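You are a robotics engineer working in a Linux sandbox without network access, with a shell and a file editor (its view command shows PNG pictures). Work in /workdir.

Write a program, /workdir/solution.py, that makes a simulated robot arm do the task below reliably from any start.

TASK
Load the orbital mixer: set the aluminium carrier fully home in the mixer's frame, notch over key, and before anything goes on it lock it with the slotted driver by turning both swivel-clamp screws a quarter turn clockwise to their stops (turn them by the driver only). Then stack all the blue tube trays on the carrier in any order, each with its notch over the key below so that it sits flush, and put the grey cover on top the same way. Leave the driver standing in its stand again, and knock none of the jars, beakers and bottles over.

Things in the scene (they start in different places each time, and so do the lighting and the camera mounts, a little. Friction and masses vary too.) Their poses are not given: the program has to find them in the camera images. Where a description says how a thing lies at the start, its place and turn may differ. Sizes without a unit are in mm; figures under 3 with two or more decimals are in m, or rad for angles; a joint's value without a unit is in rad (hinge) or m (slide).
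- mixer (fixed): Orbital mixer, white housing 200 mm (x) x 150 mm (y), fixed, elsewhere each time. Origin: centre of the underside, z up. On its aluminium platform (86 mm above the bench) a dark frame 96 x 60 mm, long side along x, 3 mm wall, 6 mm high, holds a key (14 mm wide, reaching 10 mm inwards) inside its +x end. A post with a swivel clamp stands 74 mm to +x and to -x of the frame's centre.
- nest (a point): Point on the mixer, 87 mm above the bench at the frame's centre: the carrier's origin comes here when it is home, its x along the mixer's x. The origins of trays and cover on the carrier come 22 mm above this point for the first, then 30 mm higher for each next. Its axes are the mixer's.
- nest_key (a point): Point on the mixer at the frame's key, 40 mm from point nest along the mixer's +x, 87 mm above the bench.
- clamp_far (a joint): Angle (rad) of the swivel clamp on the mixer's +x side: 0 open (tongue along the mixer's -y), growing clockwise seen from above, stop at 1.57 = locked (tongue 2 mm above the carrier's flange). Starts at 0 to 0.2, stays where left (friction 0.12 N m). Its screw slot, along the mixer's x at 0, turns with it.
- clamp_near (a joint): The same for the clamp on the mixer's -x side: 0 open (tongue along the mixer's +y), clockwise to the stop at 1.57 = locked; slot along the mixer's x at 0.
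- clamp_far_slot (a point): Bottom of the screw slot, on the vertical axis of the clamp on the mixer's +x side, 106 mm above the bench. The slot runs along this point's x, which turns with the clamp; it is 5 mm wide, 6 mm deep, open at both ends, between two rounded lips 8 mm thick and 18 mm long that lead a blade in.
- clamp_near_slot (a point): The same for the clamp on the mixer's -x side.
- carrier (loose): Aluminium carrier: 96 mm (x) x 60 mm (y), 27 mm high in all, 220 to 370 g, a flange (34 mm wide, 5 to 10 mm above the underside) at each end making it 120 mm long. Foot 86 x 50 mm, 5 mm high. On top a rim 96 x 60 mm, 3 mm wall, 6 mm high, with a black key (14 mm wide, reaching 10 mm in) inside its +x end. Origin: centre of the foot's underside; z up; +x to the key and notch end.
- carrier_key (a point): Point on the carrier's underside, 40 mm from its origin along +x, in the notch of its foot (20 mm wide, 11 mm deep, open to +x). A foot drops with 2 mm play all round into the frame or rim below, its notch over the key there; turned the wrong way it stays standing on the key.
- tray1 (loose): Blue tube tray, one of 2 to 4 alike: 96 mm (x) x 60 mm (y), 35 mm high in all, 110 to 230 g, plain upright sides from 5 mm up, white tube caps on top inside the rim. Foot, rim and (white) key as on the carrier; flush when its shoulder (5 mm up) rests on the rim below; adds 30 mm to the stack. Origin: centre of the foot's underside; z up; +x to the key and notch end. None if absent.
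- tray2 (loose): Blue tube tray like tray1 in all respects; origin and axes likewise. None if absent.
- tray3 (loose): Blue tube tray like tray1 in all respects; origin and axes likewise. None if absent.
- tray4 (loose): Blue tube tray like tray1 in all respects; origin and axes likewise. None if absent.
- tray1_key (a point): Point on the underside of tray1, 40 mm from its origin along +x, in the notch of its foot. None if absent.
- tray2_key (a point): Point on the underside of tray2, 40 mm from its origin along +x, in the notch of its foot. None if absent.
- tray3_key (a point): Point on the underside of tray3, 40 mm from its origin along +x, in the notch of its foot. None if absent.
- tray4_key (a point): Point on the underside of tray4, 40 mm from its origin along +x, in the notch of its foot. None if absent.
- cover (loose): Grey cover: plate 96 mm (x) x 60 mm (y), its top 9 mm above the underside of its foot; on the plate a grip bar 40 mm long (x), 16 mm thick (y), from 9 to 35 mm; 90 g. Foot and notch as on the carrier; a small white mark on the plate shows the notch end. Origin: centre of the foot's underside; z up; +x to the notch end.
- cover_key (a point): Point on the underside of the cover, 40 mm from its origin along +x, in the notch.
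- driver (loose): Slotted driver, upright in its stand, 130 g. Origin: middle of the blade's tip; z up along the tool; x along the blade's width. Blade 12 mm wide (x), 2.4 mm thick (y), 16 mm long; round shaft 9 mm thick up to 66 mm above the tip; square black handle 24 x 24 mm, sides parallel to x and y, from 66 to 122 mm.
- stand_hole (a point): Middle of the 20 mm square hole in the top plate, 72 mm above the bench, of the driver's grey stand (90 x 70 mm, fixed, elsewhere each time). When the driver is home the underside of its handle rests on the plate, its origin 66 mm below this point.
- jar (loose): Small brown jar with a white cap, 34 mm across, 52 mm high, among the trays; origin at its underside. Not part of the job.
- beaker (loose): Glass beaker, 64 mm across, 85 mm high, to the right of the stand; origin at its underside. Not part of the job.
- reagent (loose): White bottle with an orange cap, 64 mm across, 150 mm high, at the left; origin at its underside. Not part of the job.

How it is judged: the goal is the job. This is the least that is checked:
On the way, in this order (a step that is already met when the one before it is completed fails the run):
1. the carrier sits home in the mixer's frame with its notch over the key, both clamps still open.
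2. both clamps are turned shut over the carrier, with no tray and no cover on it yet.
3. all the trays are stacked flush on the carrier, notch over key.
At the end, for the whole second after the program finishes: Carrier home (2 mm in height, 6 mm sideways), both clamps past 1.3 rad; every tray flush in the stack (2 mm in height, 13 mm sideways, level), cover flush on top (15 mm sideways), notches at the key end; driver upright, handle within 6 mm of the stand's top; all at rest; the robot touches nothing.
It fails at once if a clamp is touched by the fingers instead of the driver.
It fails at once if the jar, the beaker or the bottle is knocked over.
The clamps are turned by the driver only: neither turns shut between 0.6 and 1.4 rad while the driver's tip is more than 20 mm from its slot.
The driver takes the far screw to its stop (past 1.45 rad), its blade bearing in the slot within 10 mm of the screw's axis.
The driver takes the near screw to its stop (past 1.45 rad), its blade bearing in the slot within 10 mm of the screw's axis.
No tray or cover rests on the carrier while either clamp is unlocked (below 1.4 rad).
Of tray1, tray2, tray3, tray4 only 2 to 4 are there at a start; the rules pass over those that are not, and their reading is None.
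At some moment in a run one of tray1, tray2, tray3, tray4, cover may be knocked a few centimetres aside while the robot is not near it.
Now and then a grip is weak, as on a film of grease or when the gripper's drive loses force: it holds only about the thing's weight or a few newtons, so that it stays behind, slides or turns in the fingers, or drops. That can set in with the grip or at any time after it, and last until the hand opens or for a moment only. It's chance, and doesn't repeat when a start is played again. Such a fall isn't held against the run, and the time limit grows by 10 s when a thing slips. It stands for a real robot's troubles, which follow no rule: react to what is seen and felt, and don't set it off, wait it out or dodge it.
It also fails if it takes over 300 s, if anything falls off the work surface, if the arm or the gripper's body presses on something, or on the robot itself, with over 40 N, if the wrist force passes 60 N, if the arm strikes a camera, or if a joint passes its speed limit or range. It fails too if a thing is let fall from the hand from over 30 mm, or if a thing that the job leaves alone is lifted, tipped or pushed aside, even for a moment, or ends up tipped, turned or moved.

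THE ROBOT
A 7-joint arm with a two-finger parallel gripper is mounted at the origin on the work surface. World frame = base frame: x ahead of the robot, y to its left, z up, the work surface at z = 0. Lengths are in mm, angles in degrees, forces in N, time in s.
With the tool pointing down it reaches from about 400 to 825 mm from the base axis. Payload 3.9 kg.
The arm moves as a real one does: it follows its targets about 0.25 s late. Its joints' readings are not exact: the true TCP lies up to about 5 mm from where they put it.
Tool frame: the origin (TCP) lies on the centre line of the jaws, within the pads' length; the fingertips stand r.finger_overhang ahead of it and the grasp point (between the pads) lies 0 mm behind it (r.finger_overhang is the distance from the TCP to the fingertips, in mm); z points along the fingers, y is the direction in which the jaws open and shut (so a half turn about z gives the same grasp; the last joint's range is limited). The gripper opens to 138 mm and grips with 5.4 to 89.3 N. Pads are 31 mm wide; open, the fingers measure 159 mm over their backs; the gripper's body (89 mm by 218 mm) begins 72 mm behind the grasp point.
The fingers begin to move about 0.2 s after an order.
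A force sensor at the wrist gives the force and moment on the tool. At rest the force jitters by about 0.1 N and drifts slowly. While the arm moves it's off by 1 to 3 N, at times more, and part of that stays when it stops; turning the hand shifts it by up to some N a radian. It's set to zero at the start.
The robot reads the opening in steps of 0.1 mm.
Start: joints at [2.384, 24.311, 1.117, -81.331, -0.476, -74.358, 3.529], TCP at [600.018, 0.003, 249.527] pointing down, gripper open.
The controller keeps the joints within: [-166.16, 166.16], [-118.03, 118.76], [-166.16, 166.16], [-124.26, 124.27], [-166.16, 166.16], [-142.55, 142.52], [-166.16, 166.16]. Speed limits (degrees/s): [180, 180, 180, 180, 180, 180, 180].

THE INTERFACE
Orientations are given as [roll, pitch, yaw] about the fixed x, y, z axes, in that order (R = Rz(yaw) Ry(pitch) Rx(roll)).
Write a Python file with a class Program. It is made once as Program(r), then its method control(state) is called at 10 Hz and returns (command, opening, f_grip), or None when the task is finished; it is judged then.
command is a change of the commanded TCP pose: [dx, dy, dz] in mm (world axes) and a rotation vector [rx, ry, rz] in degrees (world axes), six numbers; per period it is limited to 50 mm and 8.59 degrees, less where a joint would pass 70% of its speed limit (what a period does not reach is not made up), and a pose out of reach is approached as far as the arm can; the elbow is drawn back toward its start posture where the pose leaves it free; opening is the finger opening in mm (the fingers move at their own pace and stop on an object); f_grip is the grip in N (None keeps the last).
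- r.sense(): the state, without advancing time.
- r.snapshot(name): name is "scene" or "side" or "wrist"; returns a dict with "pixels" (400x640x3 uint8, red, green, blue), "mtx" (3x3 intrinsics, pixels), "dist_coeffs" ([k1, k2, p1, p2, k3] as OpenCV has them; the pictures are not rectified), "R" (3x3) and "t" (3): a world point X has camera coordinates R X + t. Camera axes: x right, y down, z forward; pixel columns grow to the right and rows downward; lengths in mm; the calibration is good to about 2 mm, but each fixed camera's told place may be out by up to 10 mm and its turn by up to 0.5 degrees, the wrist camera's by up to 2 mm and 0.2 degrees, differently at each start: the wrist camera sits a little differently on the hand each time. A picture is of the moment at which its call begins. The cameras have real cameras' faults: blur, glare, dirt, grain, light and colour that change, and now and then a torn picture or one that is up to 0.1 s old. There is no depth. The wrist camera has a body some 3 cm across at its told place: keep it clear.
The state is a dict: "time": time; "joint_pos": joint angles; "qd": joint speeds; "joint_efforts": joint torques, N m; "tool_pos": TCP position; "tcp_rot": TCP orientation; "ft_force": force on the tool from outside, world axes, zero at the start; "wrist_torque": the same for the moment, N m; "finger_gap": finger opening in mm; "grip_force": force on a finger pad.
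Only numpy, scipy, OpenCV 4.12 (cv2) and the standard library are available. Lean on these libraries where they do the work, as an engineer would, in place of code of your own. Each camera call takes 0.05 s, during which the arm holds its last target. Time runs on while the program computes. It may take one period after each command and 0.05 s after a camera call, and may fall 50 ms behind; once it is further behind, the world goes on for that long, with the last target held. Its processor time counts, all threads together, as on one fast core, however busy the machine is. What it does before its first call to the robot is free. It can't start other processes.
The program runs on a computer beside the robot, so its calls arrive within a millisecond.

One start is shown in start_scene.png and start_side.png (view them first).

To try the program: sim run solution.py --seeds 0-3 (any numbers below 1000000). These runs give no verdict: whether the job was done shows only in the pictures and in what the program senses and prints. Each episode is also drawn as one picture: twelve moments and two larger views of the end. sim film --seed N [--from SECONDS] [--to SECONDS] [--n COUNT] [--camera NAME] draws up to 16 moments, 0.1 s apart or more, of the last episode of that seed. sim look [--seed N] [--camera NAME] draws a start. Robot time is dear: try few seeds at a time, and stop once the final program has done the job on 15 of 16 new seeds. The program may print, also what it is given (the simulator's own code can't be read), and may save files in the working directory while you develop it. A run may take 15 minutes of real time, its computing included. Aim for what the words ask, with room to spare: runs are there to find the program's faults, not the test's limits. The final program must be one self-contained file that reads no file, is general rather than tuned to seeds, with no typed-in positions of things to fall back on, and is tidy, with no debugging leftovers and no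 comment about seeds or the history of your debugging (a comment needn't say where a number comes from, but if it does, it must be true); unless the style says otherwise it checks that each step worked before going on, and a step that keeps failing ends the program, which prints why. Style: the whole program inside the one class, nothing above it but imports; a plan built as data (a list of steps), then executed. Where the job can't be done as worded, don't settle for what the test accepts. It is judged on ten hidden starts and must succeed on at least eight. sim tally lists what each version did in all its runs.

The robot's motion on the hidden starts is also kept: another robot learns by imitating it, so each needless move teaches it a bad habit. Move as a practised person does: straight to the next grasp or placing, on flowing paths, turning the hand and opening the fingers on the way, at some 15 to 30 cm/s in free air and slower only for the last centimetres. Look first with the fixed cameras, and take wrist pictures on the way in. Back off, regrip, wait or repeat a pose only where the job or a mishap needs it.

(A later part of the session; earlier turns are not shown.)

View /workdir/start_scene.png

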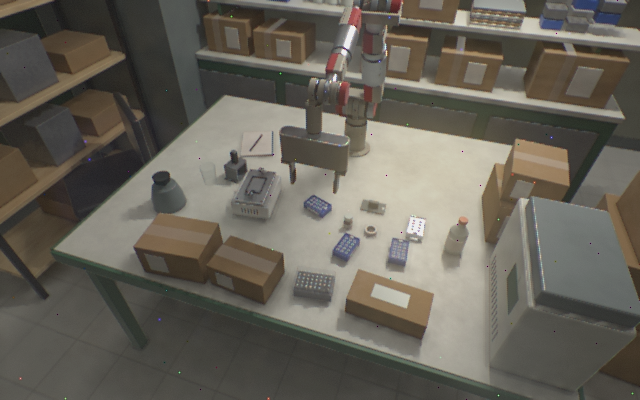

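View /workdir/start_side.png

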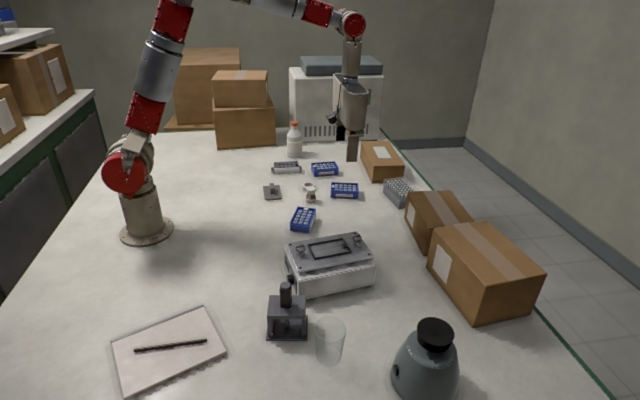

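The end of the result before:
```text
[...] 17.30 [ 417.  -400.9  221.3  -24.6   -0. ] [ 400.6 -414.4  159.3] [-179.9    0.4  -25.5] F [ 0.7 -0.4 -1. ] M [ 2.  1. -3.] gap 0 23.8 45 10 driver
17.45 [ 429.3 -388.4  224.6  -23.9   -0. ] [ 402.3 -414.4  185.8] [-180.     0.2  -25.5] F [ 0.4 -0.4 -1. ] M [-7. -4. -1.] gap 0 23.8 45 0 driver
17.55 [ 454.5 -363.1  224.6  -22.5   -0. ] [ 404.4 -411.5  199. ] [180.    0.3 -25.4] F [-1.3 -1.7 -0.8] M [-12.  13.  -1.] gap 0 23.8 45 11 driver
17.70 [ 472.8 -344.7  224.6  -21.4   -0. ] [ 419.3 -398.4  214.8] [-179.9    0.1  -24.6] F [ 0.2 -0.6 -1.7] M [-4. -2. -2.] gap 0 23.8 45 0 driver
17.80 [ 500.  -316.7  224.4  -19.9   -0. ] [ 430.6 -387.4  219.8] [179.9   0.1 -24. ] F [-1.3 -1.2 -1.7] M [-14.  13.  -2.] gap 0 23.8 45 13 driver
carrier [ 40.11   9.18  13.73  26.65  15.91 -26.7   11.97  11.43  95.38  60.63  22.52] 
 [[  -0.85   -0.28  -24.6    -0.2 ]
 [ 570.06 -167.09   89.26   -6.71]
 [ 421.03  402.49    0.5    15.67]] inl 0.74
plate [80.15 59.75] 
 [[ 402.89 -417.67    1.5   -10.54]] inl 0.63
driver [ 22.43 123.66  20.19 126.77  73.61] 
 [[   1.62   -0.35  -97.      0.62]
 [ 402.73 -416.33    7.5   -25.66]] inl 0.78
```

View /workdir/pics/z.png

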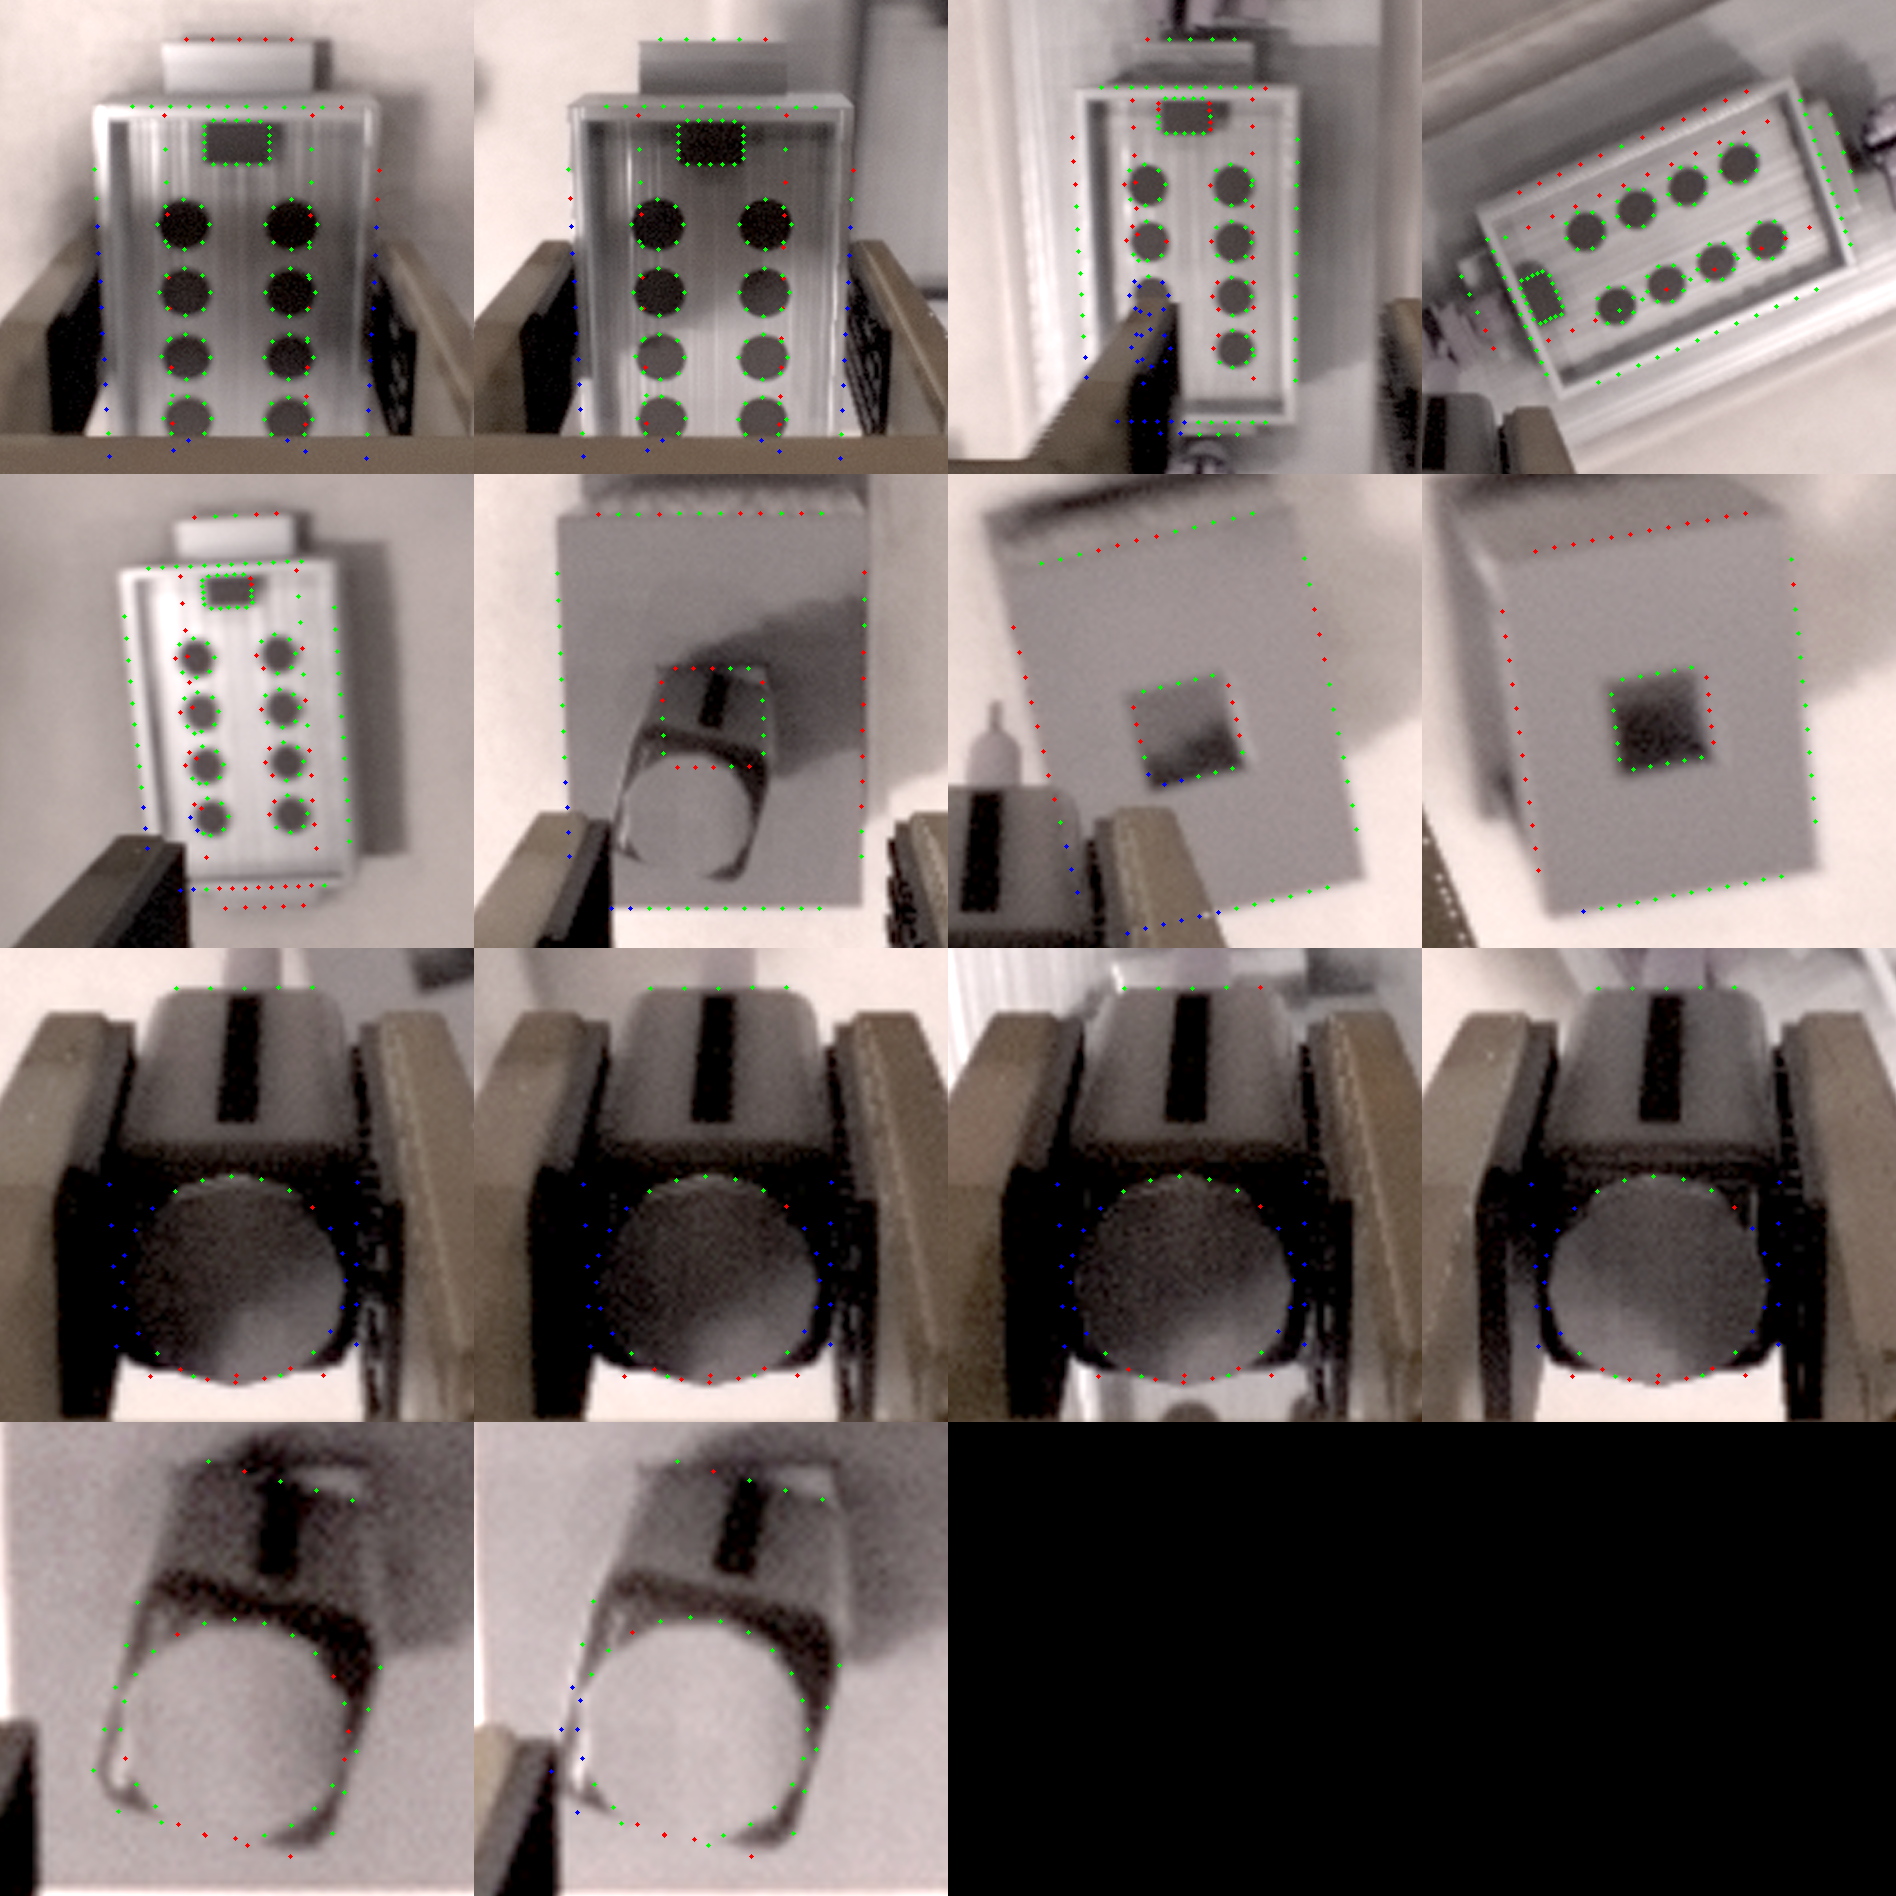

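```bash
cd /workdir; cat > /tmp/e.py <<'E'
import sys; sys.path.insert(0,'/workdir/dev'); from ed import *
between('        "carrier": [("box"','        "cover": [("box"','''        "carrier": [("box", 0, 0, 95.6, 60, 27, 27, 0, 0.8), ("box", 40.1, 0, 9.2, 13.7, 26.6, 26.6, -1, 0.5)] + [
            ("disc", 15.93 * i - 26.6, 12 * j, 11.2, 11.2, 22.3, 22.3, -1, 0.2) for i in range(4) for j in (-1, 1)],
''')
between('        "stand": [("box"','        "jar": [("disc"','''        "stand": [("box", 0, 0, 82, 62, 72, 0, -1, 1), ("box", 0, 0, 80, 60, 72, 72, 0, 1),
                  ("box", 0, 0, 24, 24, 126, 74, -1, 0.3)],
        "plate": [("box", 0, 0, 80.2, 60, 72, 72, 0, 1)],
        "driver": [("box", 0, 0, 23, 23, 122, 71, -1, 0.6), ("box", 0, 0, 23, 23, 121, 121, 0, 0.4),
                   ("disc", 0, 0, 20.3, 20.3, 126, 126, 1, 1)],
''')
sub('"carrier": [(0, 60, 20)','"carrier": [(0, 60, 21)'); sub('(0, 24, 97)','(0, 24, 92)')
between('    def insert(','    def release','''    def insert(self, place, tolerance):
        """Lower the held part by feel; if it stops too high, raise it a little and try beside that spot."""
        for offset in ((0, 0), (0, 1.8), (0, -1.8), (2, 0), (-2, 0)):
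            if any(offset):
                self.stroke(self.up(12))
                yield from self.follow()
                self.nudge(np.r_[self.holding(place() @ self.pose(*offset))[:2], self.goal[2:]], 0)
                yield from self.wait(0.4)
            yield from self.settle(4)
            touched = yield from self.feel_down(self.holding(place())[2])
            self.track_held(self.wrist_view())
            high = self.held.pose[2, 3] - place()[2, 3]
            self.note("insert", touched, high, *(self.held.pose[:2, 3] - place()[:2, 3]), *self.coords(self.grip))
            if high < tolerance:
                return
        raise self.Setback(f"it stands {high:.1f} mm too high")

''')
sub('self.feel_down(self.holding(spot, -6)[2])','self.feel_down(self.holding(spot)[2])')
between('    def settle(','    # -------','''    def settle(self, tolerance, axes=2):
        """Wait for the lagging arm; what it still lacks after a while was cut from the commands."""
        for period in range(1, 50):
            error = (self.state["tool_pos"] - self.goal[:3])[:axes]
            if np.linalg.norm(error) < tolerance and abs(self.wrap(self.coords(self.hand())[3] - self.goal[3])) < 2:
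                return
            if period % 20 == 0 and not self.strokes:
                self.sent = self.hand()
            yield
        raise self.Setback("the arm does not reach its goal")

    def feel_down(self, expected):
        """Creep down until contact near an expected height, easing off while the arm is off its line."""
        rest = self.state["ft_force"][2]
        for _ in range(60):
            position = self.state["tool_pos"]
            if self.state["ft_force"][2] - rest > 4.5:
                self.halt()
                self.goal[2] = position[2] + 1.2
                yield
                return True
            if position[2] < expected - 5:
                break
            astray = np.linalg.norm(position[:2] - self.goal[:2]) > 0.9 and 5 < position[2] - expected < 11
            self.goal[2] = max(self.goal[2] - (0.8 if astray else 2.0), expected - 9)
            self.note("feel", *(position - self.goal[:3])[:2], position[2] - expected, *self.state["ft_force"])
            yield
        self.goal[2] = self.state["tool_pos"][2]
        return False

''')
sub('''        self.stroke(self.up(0.8))
        yield from self.wait(0.2)
''','')
sub('+ 12.5, 0, 0','+ 17, 0, 0'); sub('turned < due - 20','turned < due - 22'); sub('max(1.0, 0.35 * (due - 4','max(1.8, 0.35 * (due - 2'); sub('turned > due + 12','turned > due + 22')
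sub('''        kind = "platform" if thing.kind == "mixer" and len(self.stack) > 1 else thing.kind
''','''        kind = {"stand": "plate", "mixer": "platform" if self.stack[1:] else "mixer"}.get(thing.kind, thing.kind)
''')
sub('''depth = 4 if kind in ("mixer", "platform", "tray", "carrier") else 0.2''','''depth = 4 if thing.kind == "mixer" else 0.05''')
sub('''        elif not np.isfinite(thing.seen):
            z = self.bench_height()''','''        elif z < 15 and thing.kind != "mixer":
            z = self.bench_height()''')
sub('kind in ("stand", "bottle") else 0.5','kind in ("plate", "bottle") else 0.5')
sub('period = 180 if kind == "stand"','period = 180 if kind == "plate"')
sub('''        coords[3] = self.wrap(coords[3], 90) if kind == "driver" else coords[3]
''','''        if kind == "driver":
            along = self.wrap(self.coords(stand.pose)[3], 180)
            coords[3] = along + self.wrap(coords[3] - along, 90)
''')
between('        slack = np.abs(self.grip','        part.pose = view.hand @ self.grip','''        axes = np.abs(self.grip[:3, :3].T)

        def refit(grip, along, down, pitch):
            slack = np.r_[axes @ (along, 0.5, down), (axes @ (0.01, pitch, 0.3))[::-1]]
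            pose, quality, _ = self.fit(view, part.kind, view.hand @ grip, slack)
            return np.linalg.inv(view.hand) @ pose, quality

        grip, quality = refit(self.grip, 3, 0.05, 0.01) if not part.grips else refit(part.grips[0], 0.1, 3, 0.01)
        free, better = refit(self.grip, 3, 3, 3)
        self.note("held", quality, *self.coords(grip)[:4], "|", better, *self.coords(free), self.state["finger_gap"], self.state["grip_force"])
        if better > quality + 0.2:
            grip, quality = free, better
        if quality > 0.4:
            part.grips.append(grip)
            self.grip = grip
''')
sub('''self.corners((-16, 16), y, (-12, 72))), 2)''','''self.corners((-16, 16), y, (-12, 72))), 1)''')
E
python3 /tmp/e.py; sed -i "s|shots=s.r.shots,|shots=[(n,a,dict(c,pixels=cv2.imencode('.jpg',c['pixels'],[1,95,cv2.IMWRITE_JPEG_SAMPLING_FACTOR,cv2.IMWRITE_JPEG_SAMPLING_FACTOR_444])[1].ravel())) for n,a,c in s.r.shots[:480]],|; s|^import numpy as np, solution|import numpy as np, solution, cv2|" dev/run.py; time sim run dev/run.py --seeds 5-6; python3 dev/show.py 1 0 130 sight,found
```

```text
seed 5: ran (66.17 s, 1.87 s of it while the program computed)
  peaks (forces smoothed over 0.04 s; joint_speed as a share of its limit): {'wrist_N': 17.56, 'joint_speed': 0.37}
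  printed:
    23.8 s, lock far: no stop was felt
    36.3 s, lock far: it stands 4.4 mm too high
    45.6 s, lock far: it stands 4.4 mm too high
    55.1 s, lock far: it stands 4.5 mm too high
    64.7 s, lock far: it stands 4.4 mm too high
    Stopped: 'lock far' failed 5 times
    log 1 t 64.9
seed 6: ran (104.53 s, 2.63 s of it while the program computed)
  peaks (forces smoothed over 0.04 s; joint_speed as a share of its limit): {'wrist_N': 20.23, 'joint_speed': 0.55}
  printed:
    52.8 s, load tray: it is not where it was expected
    95.5 s, load cover: it slipped out of the fingers
    Mixer loaded with 4 trays.
    log 2 t 103.0
seed 5 drawn, picture: /workdir/pics/film_20_5.png
seed 6 drawn, picture: /workdir/pics/film_20_6.png
2 run
0.10 #2 mount 2.45 -0.71 -1.28
0.10 #8 blue 0.23
0.10 #8 tray 0.53 423.00 25.00
0.10 #8 tray 0.52 648.00 181.00
0.10 #8 tray 0.51 552.00 316.00
0.10 #8 tray 0.49 672.00 46.00
4.17 #16 grasp carrier 421.24 401.92 21.93 15.43 0 33.40 421.24 401.92 0.93 15.43 0.00 0.00
6.22 #17 held 0.92 -0.29 -0.28 -21.11 0.24 | 0.91 0.02 -0.32 -20.66 0.24 -0.36 -0.00 59.77 44.95
6.22 #17 grip 59.77 -0.29 -0.28 -21.11 0.24 0.00 0.00
6.47 #18 held 0.92 -0.26 -0.30 -20.99 0.19 | 0.92 -0.15 -0.31 -20.84 0.17 -0.13 0.00 59.77 44.95
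6.72 #19 held 0.93 -0.31 -0.32 -21.10 0.16 | 0.91 -0.28 -0.31 -21.12 0.16 -0.09 0.00 59.77 44.96
6.97 #20 held 0.92 -0.26 -0.33 -20.87 0.20 | 0.94 0.19 -0.34 -20.32 0.16 -0.62 0.00 59.77 44.96
7.22 #21 held 0.92 -0.26 -0.31 -20.87 0.21 | 0.91 0.41 -0.32 -20.16 0.17 -0.88 0.00 59.77 44.96
7.47 #22 held 0.86 -0.30 -0.30 -20.94 0.20 | 0.87 0.32 -0.32 -20.46 0.16 -0.99 0.00 59.77 44.95
7.72 #23 held 0.84 -0.25 -0.36 -21.06 0.27 | 0.84 0.17 -0.37 -20.49 0.25 -0.47 0.00 59.77 44.96
7.97 #24 held 0.85 -0.23 -0.33 -21.06 0.25 | 0.87 0.04 -0.35 -20.51 0.26 -0.19 0.00 59.77 44.96
8.22 #25 held 0.83 -0.21 -0.31 -21.07 0.19 | 0.82 0.07 -0.32 -20.51 0.19 -0.22 0.00 59.77 44.96
8.47 #26 held 0.84 -0.22 -0.32 -21.12 0.23 | 0.83 0.12 -0.32 -20.65 0.23 -0.39 0.00 59.77 44.96
8.72 #27 held 0.93 -0.24 -0.30 -21.05 0.17 | 0.95 -0.18 -0.30 -20.88 0.15 0.01 -0.00 59.77 44.96
8.97 #28 held 0.93 -0.26 -0.29 -21.06 0.22 | 0.94 -0.14 -0.28 -20.88 0.19 -0.13 0.00 59.77 44.96
9.22 #29 held 0.91 -0.26 -0.25 -21.06 0.26 | 0.93 -0.01 -0.26 -20.75 0.25 -0.32 0.00 59.77 44.96
9.47 #30 held 0.92 -0.24 -0.31 -21.14 0.27 | 0.90 0.02 -0.32 -20.81 0.27 -0.33 -0.00 59.77 44.96
9.72 #31 held 0.88 -0.24 -0.29 -21.20 0.25 | 0.89 0.29 -0.29 -20.61 0.24 -0.73 -0.00 59.77 44.96
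9.97 #32 held 0.90 -0.22 -0.25 -21.04 0.23 | 0.91 0.40 -0.25 -20.30 0.22 -0.82 0.00 59.77 44.96
10.12 #32 feel 3.84 0.10 21.27 0.48 0.24 -3.81
10.22 #32 feel -0.32 0.92 15.98 -1.02 0.33 -3.46
10.32 #32 feel 0.68 0.27 12.97 0.22 -0.12 -3.62
10.42 #32 feel 1.79 -0.23 10.49 0.41 0.13 -3.65
10.52 #32 feel 1.51 -0.28 8.22 -0.18 0.27 -3.71
10.62 #32 feel 0.76 -0.16 6.28 0.23 -0.01 -3.81
10.72 #32 feel 0.54 -0.15 4.99 0.44 -0.28 -3.45
10.82 #32 feel 0.38 -0.13 3.61 0.21 0.07 -3.34
10.92 #32 feel 0.23 -0.09 1.90 0.01 -0.12 -3.14
11.02 #32 feel 0.15 -0.06 0.28 0.02 -0.20 -2.18
11.22 #33 held 0.93 -0.24 -0.26 -20.99 0.21 | 0.93 0.08 -0.26 -20.61 0.18 -0.41 0.00 59.77 44.95
11.22 #33 insert True 0.17 0.23 -0.10 -0.24 -0.26 -20.99 0.21 0.00 0.00
11.57 #34 rest 0.99 568.93 -167.59 88.38 -6.03 -0.32 0.31
11.57 #34 seated carrier 0.39 0.11 0.45 -0.02 -0.32 0.31
14.22 #44 grasp driver 402.67 -416.32 99.58 -26.07 0 99.00 402.67 -416.32 7.58 -26.07 0.00 0.00
16.02 #45 held 0.49 0.04 0.24 -91.98 0.02 | 0.65 -1.31 -0.30 -90.83 0.04 1.00 0.00 23.81 45.00
16.02 #45 grip 23.81 0.04 0.24 -91.98 0.02 0.00 -0.00
16.27 #46 held 0.43 0.03 0.29 -91.83 0.04 | 0.69 -1.23 -0.28 -90.82 0.03 0.95 0.00 23.81 45.00
16.52 #47 held 0.47 0.04 -0.07 -92.43 0.01 | 0.61 -1.49 -0.27 -91.46 0.07 0.97 0.00 23.81 45.00
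16.77 #48 held 0.34 0.04 0.14 -92.15 0.02 | 0.62 -1.75 -0.29 -91.67 0.02 1.05 0.00 23.81 45.00
17.02 #49 held 0.43 0.04 0.05 -92.25 0.03 | 0.62 -1.64 -0.32 -91.36 0.02 1.07 0.00 23.81 45.00
17.27 #50 held 0.47 0.05 0.16 -92.37 0.03 | 0.62 -1.55 -0.30 -91.40 0.04 1.02 -0.00 23.81 45.00
17.52 #51 held 0.51 0.05 0.02 -92.48 0.02 | 0.62 -1.61 -0.21 -91.84 0.02 0.96 -0.00 23.81 45.00
17.77 #52 held 0.42 0.05 -0.11 -92.55 0.05 | 0.60 -1.40 -0.43 -91.91 0.01 0.84 0.00 23.81 45.00
18.02 #53 held 0.53 0.04 -0.40 -92.50 0.05 | 0.65 -1.44 -0.40 -91.81 0.02 0.89 0.00 23.81 45.00
18.27 #54 held 0.53 0.05 -0.21 -92.59 0.05 | 0.65 -1.63 -0.40 -92.10 0.06 0.93 -0.00 23.81 45.00
18.52 #55 held 0.53 0.06 -0.20 -92.54 0.04 | 0.63 -1.43 -0.36 -91.31 0.00 1.00 -0.00 23.81 45.00
18.77 #56 held 0.61 0.04 -0.22 -92.56 0.06 | 0.62 -1.18 -0.35 -91.86 0.04 0.77 0.00 23.81 45.00
18.77 #56 feel -2.48 -1.58 18.13 0.27 -0.36 -1.40
18.92 #56 feel 1.66 -0.17 15.58 0.60 -0.07 -1.39
19.02 #56 feel 2.86 0.52 14.65 0.29 0.66 -1.69
19.12 #56 feel 2.96 -0.03 13.05 0.36 -0.08 -1.70
19.22 #56 feel 1.58 -0.59 10.08 0.51 0.07 -1.62
19.32 #56 feel 0.89 -0.59 7.55 0.38 -0.48 -1.62
19.42 #56 feel 0.50 -0.29 5.52 0.47 -0.35 -1.26
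19.52 #56 feel 0.32 -0.16 4.11 0.60 -0.21 -1.73
19.62 #56 feel 0.23 -0.09 2.70 0.43 0.31 -1.36
19.72 #56 feel 0.13 -0.03 0.94 0.51 0.05 -1.48
19.82 #56 feel 0.16 -0.04 -0.38 0.73 0.12 1.46
20.02 #57 held 0.58 0.05 -0.23 -92.44 0.06 | 0.63 -1.35 -0.29 -91.48 0.10 0.90 -0.00 23.81 45.00
20.02 #57 insert True -0.54 0.17 -0.12 0.05 -0.23 -92.44 0.06 0.00 0.00
20.17 #57 turn -0.03 0.01 0.23 0.04 -0.28 23.81
20.27 #57 turn 0.51 0.03 0.15 -0.08 -0.57 23.81
20.37 #57 turn 2.11 0.05 0.94 -0.28 -1.95 23.81
20.47 #57 turn 5.62 0.01 0.78 0.04 -4.39 23.81
20.57 #57 turn 10.34 0.01 0.72 -0.18 -4.10 23.81
20.67 #57 turn 15.73 0.01 0.26 -0.52 -5.02 23.81
20.77 #57 turn 21.38 0.09 0.69 -0.37 -5.60 23.81
20.87 #57 turn 27.20 0.13 1.21 -0.04 -4.37 23.81
20.97 #57 turn 33.13 0.14 0.85 -0.31 -4.34 23.81
21.07 #57 turn 39.10 0.12 1.18 0.18 -3.96 23.81
21.17 #57 turn 45.09 0.12 1.68 -0.45 -4.25 23.81
21.27 #57 turn 51.08 0.10 1.65 0.54 -4.08 23.81
21.37 #57 turn 57.07 0.11 2.21 0.83 -4.14 23.81
21.47 #57 turn 63.07 0.11 1.82 -0.18 -4.85 23.81
21.57 #57 turn 69.07 0.09 1.24 0.41 -4.23 23.81
21.67 #57 turn 75.05 0.13 1.68 0.18 -4.74 23.81
21.77 #57 turn 80.80 0.11 1.95 -0.52 -4.12 23.81
21.87 #57 turn 85.80 0.10 2.62 -0.10 -5.07 23.81
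21.97 #57 turn 89.72 0.10 2.20 -0.62 -5.02 23.81
22.07 #57 turn 92.69 0.09 2.29 -0.25 -5.29 23.81
22.17 #57 turn 95.08 0.09 2.76 -0.13 -5.53 23.81
22.27 #57 turn 97.19 0.10 2.63 -0.12 -4.87 23.81
22.37 #57 turn 99.15 0.09 2.78 -0.30 -5.00 23.81
22.47 #57 turn 101.07 0.09 2.73 -0.06 -5.52 23.81
22.57 #57 turn 102.94 0.09 2.70 -0.60 -4.75 23.81
22.67 #57 turn 104.75 0.10 2.48 0.34 -3.50 23.81
22.77 #57 turn 106.55 0.09 2.36 0.27 -2.10 23.81
22.87 #57 turn 108.35 0.10 1.93 -0.12 -1.35 23.81
22.97 #57 turn 110.14 0.10 1.52 0.50 -0.30 23.81
23.07 #57 turn 111.92 0.12 1.75 0.14 0.21 23.81
23.17 #57 turn 113.68 0.16 1.22 0.01 1.43 23.81
23.27 #57 turn 115.44 0.19 0.99 0.32 2.30 23.81
23.37 #57 turn 117.28 0.15 1.28 -0.69 3.06 23.81
23.47 #57 turn 119.06 0.18 1.66 -0.19 3.44 23.81
23.57 #57 turn 120.83 0.23 1.08 -0.37 3.82 23.81
23.67 #57 turn 122.60 0.25 0.88 -0.62 4.16 23.81
23.77 #57 turn 124.36 0.27 1.48 -0.56 4.93 23.81
23.97 #58 held 0.54 0.05 -0.23 -92.41 0.06 | 0.64 -1.51 -0.38 -91.12 0.04 1.05 -0.00 23.81 44.98
24.22 #59 held 0.49 0.06 -0.20 -92.70 0.02 | 0.62 -1.81 -0.39 -91.65 0.05 1.14 0.00 23.81 44.98
24.47 #60 held 0.53 0.05 -0.21 -92.65 0.04 | 0.62 -1.47 -0.42 -91.64 0.04 0.97 -0.00 23.81 45.00
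24.72 #61 held 0.46 0.05 -0.10 -92.65 0.03 | 0.62 -1.63 -0.41 -91.46 0.05 1.09 -0.00 23.81 45.00
24.97 #62 held 0.55 0.05 -0.09 -92.68 0.03 | 0.68 -1.41 -0.27 -91.48 0.05 0.98 -0.00 23.81 44.99
25.22 #63 held 0.50 0.05 -0.10 -92.66 0.03 | 0.65 -1.59 -0.33 -90.97 0.07 1.18 -0.00 23.81 44.99
25.47 #64 held 0.45 0.04 -0.26 -92.44 0.06 | 0.58 -1.29 -0.42 -91.55 0.08 0.88 -0.00 23.81 44.99
25.72 #65 held 0.40 0.03 0.20 -91.76 0.04 | 0.57 -1.69 -0.52 -91.31 0.05 1.12 -0.00 23.81 44.99
25.97 #66 held 0.39 0.04 0.13 -92.18 0.02 | 0.73 -1.42 -0.35 -89.91 0.04 1.28 0.00 23.81 44.99
26.22 #67 held 0.53 -0.01 -0.12 -91.07 0.02 | 0.55 -0.56 -0.38 -94.14 0.03 -0.43 0.00 23.81 44.99
26.47 #68 held 0.47 0.02 0.21 -92.25 -0.00 | 0.46 -0.84 0.17 -89.94 0.06 0.98 -0.00 23.81 44.99
26.72 #69 held 0.55 0.03 0.10 -92.37 0.01 | 0.64 -1.19 -0.22 -91.95 0.05 0.74 -0.00 23.81 44.99
26.97 #70 held 0.61 0.05 -0.21 -92.60 0.06 | 0.61 -1.04 -0.24 -91.92 0.03 0.67 -0.00 23.81 45.00
27.22 #71 held 0.64 0.05 -0.17 -92.56 0.04 | 0.70 -1.34 -0.29 -91.89 0.08 0.81 0.00 23.81 45.00
27.57 #71 feel 1.20 2.91 12.30 0.45 0.02 -1.17
27.67 #71 feel -0.85 -0.87 11.54 0.03 -0.34 -1.13
27.77 #71 feel -2.45 -3.69 10.70 0.01 0.01 -1.49
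27.87 #71 feel -2.42 -5.76 9.57 0.18 -0.21 -1.98
27.97 #71 feel -2.42 -6.83 8.47 0.21 -1.30 -1.17
28.07 #71 feel -1.06 -3.12 7.51 -0.36 -0.23 -1.27
28.17 #71 feel -0.10 0.08 6.67 0.03 -0.14 -1.83
28.27 #71 feel 0.68 2.75 5.85 0.44 0.35 -1.72
28.37 #71 feel 1.51 4.92 5.00 -0.02 -0.66 -0.19
28.47 #71 feel 1.73 6.19 4.78 -0.10 -0.41 2.84
28.67 #72 held 0.54 0.05 -0.23 -92.43 0.06 | 0.71 -1.12 -0.38 -91.16 0.10 0.90 -0.00 23.81 45.00
28.67 #72 insert True 4.50 1.84 6.12 0.05 -0.23 -92.43 0.06 0.00 0.00
29.42 #72 feel -0.49 -2.59 13.74 0.26 -0.52 -2.17
29.52 #72 feel -0.62 -2.80 15.11 0.21 -0.24 -1.77
29.62 #72 feel -0.67 -2.49 15.90 0.02 -0.30 -1.46
29.72 #72 feel -0.75 -1.60 15.83 -0.32 -0.28 -1.68
29.82 #72 feel 0.44 -0.87 15.86 0.21 -0.14 -1.73
29.92 #72 feel 1.79 -0.66 15.90 0.08 -0.23 -1.54
30.02 #72 feel 3.01 -0.74 15.74 0.46 -0.39 -1.01
30.12 #72 feel 2.04 -0.34 13.75 0.39 0.18 -2.19
30.22 #72 feel 0.91 -0.13 11.84 0.01 -0.05 -0.85
30.32 #72 feel 0.39 -0.01 8.00 -0.01 -0.25 -1.72
30.52 #73 held 0.59 0.06 -0.18 -92.57 0.06 | 0.67 -1.38 -0.29 -92.11 0.09 0.78 0.00 23.81 45.00
30.52 #73 insert True 4.42 0.90 1.72 0.06 -0.18 -92.57 0.06 0.00 0.00
31.27 #73 feel 0.31 2.06 14.15 -0.06 -0.66 -1.56
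31.37 #73 feel 0.31 1.23 15.81 0.65 -0.38 -1.46
31.47 #73 feel 0.00 0.44 16.33 0.26 -0.26 -2.03
31.57 #73 feel -0.35 -0.29 16.31 -0.12 -0.33 -1.73
31.67 #73 feel 0.63 -0.86 16.33 0.15 -0.58 -2.33
31.77 #73 feel 2.05 -1.06 16.39 0.20 -0.61 -1.80
31.87 #73 feel 2.92 -1.00 15.64 0.35 -0.19 -0.88
31.97 #73 feel 1.51 -0.46 13.42 0.76 0.15 -1.58
32.07 #73 feel 0.80 -0.27 11.57 -0.08 -0.28 -0.92
32.17 #73 feel 0.43 -0.09 7.97 0.05 -0.47 -1.81
32.27 #73 feel 0.28 -0.04 4.76 0.31 0.36 2.71
32.47 #74 held 0.62 0.05 -0.23 -92.47 0.06 | 0.67 -1.66 -0.32 -91.61 0.08 1.01 0.00 23.81 45.00
32.47 #74 insert True 4.24 0.32 -1.94 0.05 -0.23 -92.47 0.06 0.00 0.00
33.22 #74 feel -1.24 -0.58 14.19 0.54 -0.34 -1.73
33.32 #74 feel -0.36 -0.24 15.80 0.68 0.08 -1.61
33.42 #74 feel -0.20 -0.05 16.22 0.13 -0.42 -1.60
33.52 #74 feel -0.29 -0.03 16.22 0.18 -0.15 -1.88
33.62 #74 feel 0.66 -0.25 16.17 0.12 -0.23 -2.02
33.72 #74 feel 2.14 -0.56 16.26 0.49 -0.40 -1.38
33.82 #74 feel 2.96 -0.75 15.60 0.74 -0.50 -0.93
33.92 #74 feel 1.69 -0.39 13.26 0.11 -0.26 -1.89
34.02 #74 feel 1.09 -0.29 11.36 0.20 0.03 -0.17
34.12 #74 feel 0.56 -0.13 7.66 -0.06 0.26 -1.43
34.32 #75 held 0.58 0.05 -0.22 -92.40 0.04 | 0.66 -1.39 -0.28 -91.89 0.05 0.81 0.00 23.81 45.00
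34.32 #75 insert True 4.69 2.63 -0.55 0.05 -0.22 -92.40 0.04 0.00 0.00
35.07 #75 feel 2.08 0.43 15.97 0.14 0.15 -1.62
35.17 #75 feel 2.03 0.11 18.17 0.55 -0.01 -1.62
35.27 #75 feel 1.83 -0.41 19.07 0.13 -0.33 -1.83
35.37 #75 feel 2.36 -0.87 18.58 0.12 0.02 -1.06
35.47 #75 feel 1.69 -0.61 16.51 0.26 0.27 -1.54
35.57 #75 feel 0.94 -0.33 14.76 -0.01 -0.35 -1.52
35.67 #75 feel 0.60 -0.19 13.29 0.14 -0.34 -1.21
35.77 #75 feel 0.38 -0.10 11.89 -0.04 0.05 -1.72
35.87 #75 feel 0.31 -0.06 10.62 0.20 -0.13 -1.59
35.97 #75 feel 0.33 -0.09 8.51 0.58 -0.18 -1.21
36.07 #75 feel 0.10 0.01 5.16 0.54 0.67 0.48
36.27 #76 held 0.64 0.05 -0.25 -92.46 0.07 | 0.68 -1.68 -0.29 -91.82 0.08 0.99 -0.00 23.81 45.00
36.27 #76 insert True 4.43 -1.43 0.30 0.05 -0.25 -92.46 0.07 0.00 0.00
36.52 #77 held 0.58 0.05 -0.22 -92.40 0.03 | 0.66 -1.60 -0.32 -91.89 0.09 0.91 0.00 23.81 45.00
36.77 #78 held 0.58 0.05 -0.19 -92.50 0.05 | 0.68 -1.51 -0.30 -91.99 0.04 0.87 -0.00 23.81 45.00
36.77 #78 feel -2.19 0.75 4.89 1.75 -0.55 1.45
36.92 #78 feel -4.34 1.38 7.14 -0.18 -0.33 -1.22
37.02 #78 feel -2.33 0.93 8.75 0.22 -0.30 -1.66
37.12 #78 feel -0.61 0.55 9.47 0.46 -0.04 -1.36
37.22 #78 feel -0.63 0.59 9.40 0.32 0.01 -1.70
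37.32 #78 feel -0.20 0.45 8.82 0.03 -0.01 -1.61
37.42 #78 feel 0.90 -0.07 7.97 0.17 -0.16 -1.21
37.52 #78 feel 2.14 -0.37 7.06 0.60 -0.40 -1.24
37.62 #78 feel 3.18 -0.60 6.22 0.95 -0.39 -1.28
37.72 #78 feel 2.65 -0.30 4.94 0.71 -0.13 2.23
37.92 #79 held 0.61 0.04 -0.16 -92.36 0.04 | 0.69 -1.07 -0.30 -91.66 0.11 0.72 0.00 23.81 45.00
37.92 #79 insert True 4.66 3.16 -0.36 0.04 -0.16 -92.36 0.04 0.00 0.00
38.67 #79 feel -0.74 -1.64 15.12 -0.19 -0.21 -1.62
38.77 #79 feel -0.62 -1.69 16.49 0.44 -0.36 -1.65
38.87 #79 feel -0.58 -1.54 16.86 0.15 -0.29 -1.76
38.97 #79 feel -0.33 -0.96 16.81 -0.05 0.12 -1.92
39.07 #79 feel 1.24 -0.66 16.82 0.57 -0.24 -1.79
39.17 #79 feel 2.88 -0.49 16.80 0.22 -0.37 -0.80
39.27 #79 feel 2.61 0.03 14.84 0.28 -0.47 -1.79
39.37 #79 feel 1.39 0.56 12.90 0.20 0.03 -1.24
39.47 #79 feel 1.08 0.91 11.09 0.09 -0.08 -1.37
39.57 #79 feel 0.82 0.86 8.31 0.56 0.03 -1.01
39.67 #79 feel 0.42 0.56 5.00 -0.14 0.65 2.28
39.87 #80 held 0.58 0.04 -0.15 -92.47 0.05 | 0.67 -0.98 -0.27 -91.69 0.11 0.70 0.00 23.81 45.00
39.87 #80 insert True 4.34 1.11 2.32 0.04 -0.15 -92.47 0.05 0.00 0.00
40.62 #80 feel -0.14 1.09 14.69 0.20 0.03 -1.56
40.72 #80 feel -0.34 -0.32 16.12 -0.01 -0.77 -1.26
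40.82 #80 feel -0.38 -0.98 16.48 -0.09 -0.27 -1.23
40.92 #80 feel -0.43 -1.33 16.44 -0.32 -0.27 -1.41
41.02 #80 feel 0.84 -1.56 16.43 0.42 -0.52 -1.58
41.12 #80 feel 2.33 -1.93 16.45 0.13 -0.07 -0.67
41.22 #80 feel 2.21 -1.70 14.73 -0.11 0.25 -1.92
41.32 #80 feel 1.12 -1.18 12.66 0.25 -0.41 -1.29
41.42 #80 feel 0.84 -0.47 10.85 0.12 0.17 -1.48
41.52 #80 feel 0.73 0.18 8.20 0.55 -0.56 -1.62
41.62 #80 feel 0.53 0.69 5.05 0.05 0.01 -0.17
41.82 #81 held 0.60 0.05 -0.21 -92.44 0.06 | 0.72 -1.63 -0.27 -91.54 0.07 1.03 0.00 23.81 45.00
41.82 #81 insert True 4.35 0.52 -1.14 0.05 -0.21 -92.44 0.06 0.00 0.00
42.57 #81 feel -1.25 -0.85 14.58 0.02 -0.01 -1.45
42.67 #81 feel -0.73 -0.95 16.01 0.18 -0.04 -1.53
42.77 #81 feel -0.60 -1.00 16.41 0.07 -0.11 -1.68
42.87 #81 feel -0.60 -0.93 16.38 -0.20 -0.03 -1.76
42.97 #81 feel 0.57 -0.80 16.32 0.08 0.31 -1.83
43.07 #81 feel 2.20 -0.83 16.39 0.25 0.08 -1.72
43.17 #81 feel 2.79 -0.65 15.29 0.33 -0.40 -1.54
43.27 #81 feel 1.61 -0.12 12.98 0.29 -0.19 -1.85
43.37 #81 feel 1.17 0.20 11.16 0.18 -0.05 -1.35
43.47 #81 feel 0.85 0.47 8.10 0.37 0.17 -1.33
43.67 #82 held 0.65 0.05 -0.22 -92.50 0.06 | 0.70 -1.05 -0.28 -91.95 0.10 0.67 -0.00 23.81 45.00
43.67 #82 insert True 4.66 2.89 0.24 0.05 -0.22 -92.50 0.06 0.00 0.00
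44.42 #82 feel 2.05 0.21 16.02 0.04 -0.72 -1.62
44.52 #82 feel 2.10 0.15 18.20 0.06 -0.28 -1.59
44.62 #82 feel 2.14 0.19 19.11 0.14 -0.04 -1.19
44.72 #82 feel 2.79 0.04 18.43 1.04 -0.29 -1.32
44.82 #82 feel 1.87 0.36 16.33 0.44 -0.13 -1.54
44.92 #82 feel 1.19 0.44 14.54 0.17 -0.21 -1.63
45.02 #82 feel 0.88 0.46 13.05 0.24 -0.35 -1.52
45.12 #82 feel 0.72 0.58 11.63 0.16 0.05 -1.41
45.22 #82 feel 0.53 0.33 10.35 -0.13 0.05 -1.34
45.32 #82 feel 0.40 -0.24 8.50 0.51 -0.27 -1.20
45.42 #82 feel 0.07 -0.28 5.13 0.52 -0.24 -0.43
45.62 #83 held 0.58 0.06 -0.25 -92.49 0.05 | 0.66 -1.36 -0.31 -91.78 0.12 0.85 -0.00 23.81 45.00
45.62 #83 insert True 4.42 -1.46 -0.00 0.06 -0.25 -92.49 0.05 0.00 0.00
45.87 #84 held 0.59 0.06 -0.22 -92.49 0.05 | 0.70 -1.68 -0.31 -91.80 0.10 0.98 0.00 23.81 45.00
46.12 #85 held 0.55 0.05 -0.02 -92.48 0.04 | 0.66 -1.42 -0.23 -91.94 0.04 0.82 0.00 23.81 45.00
46.12 #85 feel -2.11 0.68 4.90 1.50 -0.22 2.00
46.27 #85 feel -4.28 1.07 7.02 -0.04 -0.06 -1.40
46.37 #85 feel -2.41 0.17 8.64 0.13 -0.53 -1.74
46.47 #85 feel -1.10 -0.51 9.31 0.71 -0.28 -1.60
46.57 #85 feel -1.08 -0.62 9.18 0.48 -0.37 -1.81
46.67 #85 feel -0.76 -0.41 9.21 0.12 -0.23 -1.70
46.77 #85 feel 0.05 -0.32 8.78 0.37 0.02 -1.54
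46.87 #85 feel 0.92 -0.50 8.04 0.15 -0.34 -1.51
46.97 #85 feel 2.00 -0.70 7.23 0.27 0.19 -1.80
47.07 #85 feel 2.96 -0.90 6.44 0.76 -0.53 -1.26
47.17 #85 feel 2.33 -0.74 4.97 0.81 0.08 1.44
47.37 #86 held 0.58 0.06 -0.20 -92.42 0.06 | 0.67 -1.25 -0.33 -91.36 0.08 0.87 0.00 23.81 45.00
47.37 #86 insert True 4.61 2.72 -0.96 0.06 -0.20 -92.42 0.06 0.00 0.00
48.12 #86 feel -0.44 -1.03 15.06 0.58 -0.28 -1.57
48.22 #86 feel -0.33 -0.94 16.41 0.26 -0.15 -1.57
48.32 #86 feel -0.35 -1.03 16.81 -0.09 -0.52 -1.53
48.42 #86 feel -0.16 -0.64 16.77 -0.20 -0.20 -1.93
48.52 #86 feel 1.33 -0.47 16.78 -0.01 -0.42 -1.57
48.62 #86 feel 2.94 -0.41 16.74 0.27 -0.12 -0.42
48.72 #86 feel 2.50 0.07 14.74 0.22 -0.23 -1.73
48.82 #86 feel 1.47 0.51 12.81 0.07 -0.58 -1.18
48.92 #86 feel 1.12 0.83 11.01 -0.20 -0.65 -1.91
49.02 #86 feel 0.94 1.04 8.31 0.01 0.20 -1.46
49.12 #86 feel 0.69 1.24 4.94 0.06 0.30 2.40
49.32 #87 held 0.61 0.06 -0.20 -92.50 0.06 | 0.67 -0.97 -0.32 -91.47 0.10 0.74 0.00 23.81 45.00
49.32 #87 insert True 4.30 1.37 2.90 0.06 -0.20 -92.50 0.06 0.00 0.00
50.07 #87 feel 0.07 1.64 14.59 0.46 -0.05 -1.30
50.17 #87 feel -0.06 0.44 16.02 -0.05 -0.04 -1.23
50.27 #87 feel -0.21 -0.21 16.44 0.07 -0.35 -1.68
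50.37 #87 feel -0.22 -0.39 16.40 -0.14 -0.13 -1.57
50.47 #87 feel 1.06 -0.61 16.40 0.07 -0.39 -1.77
50.57 #87 feel 2.57 -0.93 16.42 0.46 -0.11 -1.62
50.67 #87 feel 2.47 -0.81 14.68 -0.27 0.24 -1.74
50.77 #87 feel 1.20 -0.52 12.64 0.19 -0.22 -1.64
50.87 #87 feel 0.79 -0.34 10.82 0.30 -0.38 -1.88
50.97 #87 feel 0.57 -0.26 8.21 0.04 -0.37 -1.50
51.07 #87 feel 0.31 -0.15 4.83 -0.17 0.01 2.39
51.27 #88 held 0.60 0.05 -0.20 -92.45 0.04 | 0.76 -1.46 -0.31 -91.56 0.07 0.93 0.00 23.81 45.00
51.27 #88 insert True 4.24 0.44 -2.05 0.05 -0.20 -92.45 0.04 0.00 0.00
52.02 #88 feel -1.64 -1.88 14.57 0.17 0.13 -1.79
52.12 #88 feel -1.06 -1.90 15.98 -0.24 -0.01 -1.40
52.22 #88 feel -0.72 -1.49 16.33 -0.06 -0.33 -1.53
52.32 #88 feel -0.48 -0.72 16.29 0.12 -0.03 -1.83
52.42 #88 feel 0.71 -0.58 16.22 0.47 -0.40 -1.52
52.52 #88 feel 2.34 -0.61 16.28 0.26 -0.53 -1.70
52.62 #88 feel 2.86 -0.47 15.19 -0.07 -0.40 -1.96
52.72 #88 feel 1.70 0.02 12.88 0.42 -0.04 -1.78
52.82 #88 feel 1.25 0.30 11.05 -0.07 -0.08 -1.09
52.92 #88 feel 0.91 0.55 7.95 0.12 -0.00 -1.52
53.12 #89 held 0.62 0.05 -0.21 -92.49 0.07 | 0.70 -1.48 -0.28 -92.19 0.06 0.80 -0.00 23.81 45.00
53.12 #89 insert True 4.66 2.95 0.26 0.05 -0.21 -92.49 0.07 0.00 0.00
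53.87 #89 feel 2.13 0.34 16.05 0.22 0.17 -1.58
53.97 #89 feel 2.13 0.06 18.23 0.19 -0.22 -1.55
54.07 #89 feel 2.09 -0.15 19.14 0.07 -0.08 -1.70
54.17 #89 feel 2.71 -0.36 18.45 0.53 -0.38 -1.11
54.27 #89 feel 1.81 0.01 16.35 0.19 -0.25 -1.71
54.37 #89 feel 1.21 0.49 14.51 0.45 -0.06 -1.28
54.47 #89 feel 0.89 0.55 13.02 0.43 -0.19 -1.51
54.57 #89 feel 0.40 -0.16 11.66 0.32 -0.21 -1.82
54.67 #89 feel 0.20 -0.53 10.38 0.19 -0.27 -1.73
54.77 #89 feel 0.21 -0.65 8.49 0.26 -0.26 -1.14
54.87 #89 feel -0.07 -0.68 5.14 0.13 -0.13 -0.59
55.07 #90 held 0.60 0.03 -0.18 -92.36 0.03 | 0.72 -1.65 -0.25 -92.62 0.09 0.72 -0.00 23.81 45.00
55.07 #90 insert True 4.55 -1.63 -0.43 0.03 -0.18 -92.36 0.03 0.00 0.00
55.32 #91 held 0.62 0.06 -0.20 -92.46 0.06 | 0.70 -1.61 -0.29 -91.75 0.05 0.95 -0.00 23.81 45.00
55.57 #92 held 0.55 0.06 -0.18 -92.51 0.06 | 0.70 -1.55 -0.28 -91.61 0.07 0.97 0.00 23.81 45.00
55.57 #92 feel -2.38 -0.27 4.87 1.71 -0.58 2.34
55.72 #92 feel -4.68 0.05 6.92 -0.14 -0.03 -1.64
55.82 #92 feel -2.76 -0.45 8.58 0.30 -0.53 -1.61
55.92 #92 feel -1.09 -0.76 9.30 0.26 0.07 -1.18
56.02 #92 feel -1.11 -0.78 9.24 0.09 0.06 -1.88
56.12 #92 feel -0.89 -0.62 9.26 -0.04 -0.33 -1.65
56.22 #92 feel -0.05 -0.26 8.48 -0.10 -0.01 -1.66
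56.32 #92 feel 0.63 -0.31 7.99 0.02 -0.07 -1.58
56.42 #92 feel 1.47 -0.45 7.40 -0.09 -0.35 -1.56
56.52 #92 feel 2.54 -0.68 6.71 -0.19 -0.25 -1.60
56.62 #92 feel 2.41 -0.60 5.18 -0.22 0.16 -1.30
56.72 #92 feel 2.33 -0.59 4.77 0.30 -0.11 5.81
56.92 #93 held 0.58 0.06 -0.21 -92.44 0.06 | 0.67 -1.22 -0.30 -91.52 0.09 0.83 0.00 23.81 45.00
56.92 #93 insert True 4.52 2.85 -0.71 0.06 -0.21 -92.44 0.06 0.00 0.00
57.67 #93 feel -0.41 -1.15 14.97 0.41 -0.02 -1.71
57.77 #93 feel -0.28 -0.92 16.30 0.21 0.18 -1.27
57.87 #93 feel -0.17 -0.51 16.68 0.10 -0.35 -1.58
57.97 #93 feel -0.05 -0.25 16.64 -0.01 -0.19 -2.12
58.07 #93 feel 1.39 -0.26 16.65 -0.07 -0.46 -1.87
58.17 #93 feel 2.95 -0.36 16.62 0.48 -0.24 -0.73
58.27 #93 feel 2.49 0.01 14.62 -0.33 0.10 -1.91
58.37 #93 feel 1.46 0.39 12.69 0.22 0.02 -1.76
58.47 #93 feel 1.10 0.68 10.89 0.20 -0.01 -1.78
58.57 #93 feel 0.90 0.89 8.17 0.14 0.07 -1.68
58.67 #93 feel 0.62 1.08 5.05 0.11 -0.19 0.04
58.87 #94 held 0.62 0.05 -0.28 -92.57 0.03 | 0.67 -1.60 -0.34 -92.06 0.06 0.89 0.00 23.81 45.00
58.87 #94 insert True 4.36 1.25 2.65 0.05 -0.28 -92.57 0.03 0.00 0.00
59.62 #94 feel 0.13 1.65 14.63 -0.12 -0.13 -1.01
59.72 #94 feel -0.02 0.47 16.07 0.32 -0.13 -1.41
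59.82 #94 feel -0.18 -0.19 16.50 -0.15 -0.03 -1.29
59.92 #94 feel -0.19 -0.36 16.46 0.03 0.34 -1.49
60.02 #94 feel 1.10 -0.59 16.46 0.14 0.13 -1.62
60.12 #94 feel 2.62 -0.91 16.47 0.48 -0.22 -1.22
60.22 #94 feel 2.46 -0.78 14.70 0.50 -0.39 -1.22
60.32 #94 feel 1.21 -0.48 12.67 -0.36 -0.38 -1.28
60.42 #94 feel 0.80 -0.31 10.85 0.25 -0.10 -1.75
60.52 #94 feel 0.59 -0.23 8.26 0.32 -0.04 -1.29
60.62 #94 feel 0.33 -0.11 4.83 -0.10 0.25 2.10
60.82 #95 held 0.62 0.07 -0.25 -92.53 0.05 | 0.67 -1.72 -0.32 -91.51 0.02 1.07 0.00 23.81 45.00
60.82 #95 insert True 4.18 0.48 -2.08 0.07 -0.25 -92.53 0.05 0.00 0.00
61.57 #95 feel -1.73 -2.07 14.55 0.21 -0.42 -1.46
61.67 #95 feel -0.96 -1.63 15.89 0.28 -0.28 -1.21
61.77 #95 feel -0.59 -1.11 16.24 -0.17 -0.08 -1.55
61.87 #95 feel -0.55 -0.99 16.20 -0.17 -0.40 -1.52
61.97 #95 feel 0.60 -0.92 16.14 0.14 -0.25 -1.94
62.07 #95 feel 2.27 -0.82 16.21 0.10 -0.23 -1.81
62.17 #95 feel 2.82 -0.55 15.11 0.33 -0.20 -1.68
62.27 #95 feel 1.70 0.03 12.80 0.33 0.09 -1.73
62.37 #95 feel 1.27 0.37 10.98 -0.02 -0.26 -1.21
62.47 #95 feel 0.92 0.66 7.90 0.12 -0.08 -1.38
62.57 #95 feel 0.63 0.84 4.91 -0.15 0.39 2.54
62.77 #96 held 0.60 0.04 -0.20 -92.47 0.06 | 0.68 -1.06 -0.30 -92.00 0.11 0.66 0.00 23.81 45.00
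62.77 #96 insert True 4.55 2.87 0.50 0.04 -0.20 -92.47 0.06 0.00 0.00
63.52 #96 feel 1.91 0.61 15.66 0.47 0.01 -1.46
63.62 #96 feel 1.98 0.63 17.85 0.37 -0.45 -1.63
63.72 #96 feel 1.93 0.35 18.77 -0.03 -0.43 -1.62
63.82 #96 feel 2.75 0.04 18.35 0.02 -0.19 -1.12
63.92 #96 feel 2.17 0.25 16.23 0.21 0.34 -1.93
64.02 #96 feel 1.25 0.47 14.42 0.26 -0.04 -1.89
64.12 #96 feel 0.89 0.44 12.93 -0.01 -0.42 -1.76
64.22 #96 feel 0.48 -0.06 11.53 -0.04 -0.38 -1.63
64.32 #96 feel 0.27 -0.41 10.25 0.21 0.31 -1.52
64.42 #96 feel 0.22 -0.67 8.50 0.64 -0.01 -1.26
64.52 #96 feel -0.04 -0.66 5.15 0.50 -0.01 -0.35
64.72 #97 held 0.60 0.05 -0.05 -92.47 0.04 | 0.70 -1.92 -0.31 -91.71 0.09 1.13 0.00 23.81 45.00
64.72 #97 insert True 4.43 -1.52 -0.42 0.05 -0.05 -92.47 0.04 0.00 0.00

real	2m14.263s
user	0m0.021s
sys	0m0.004s
```

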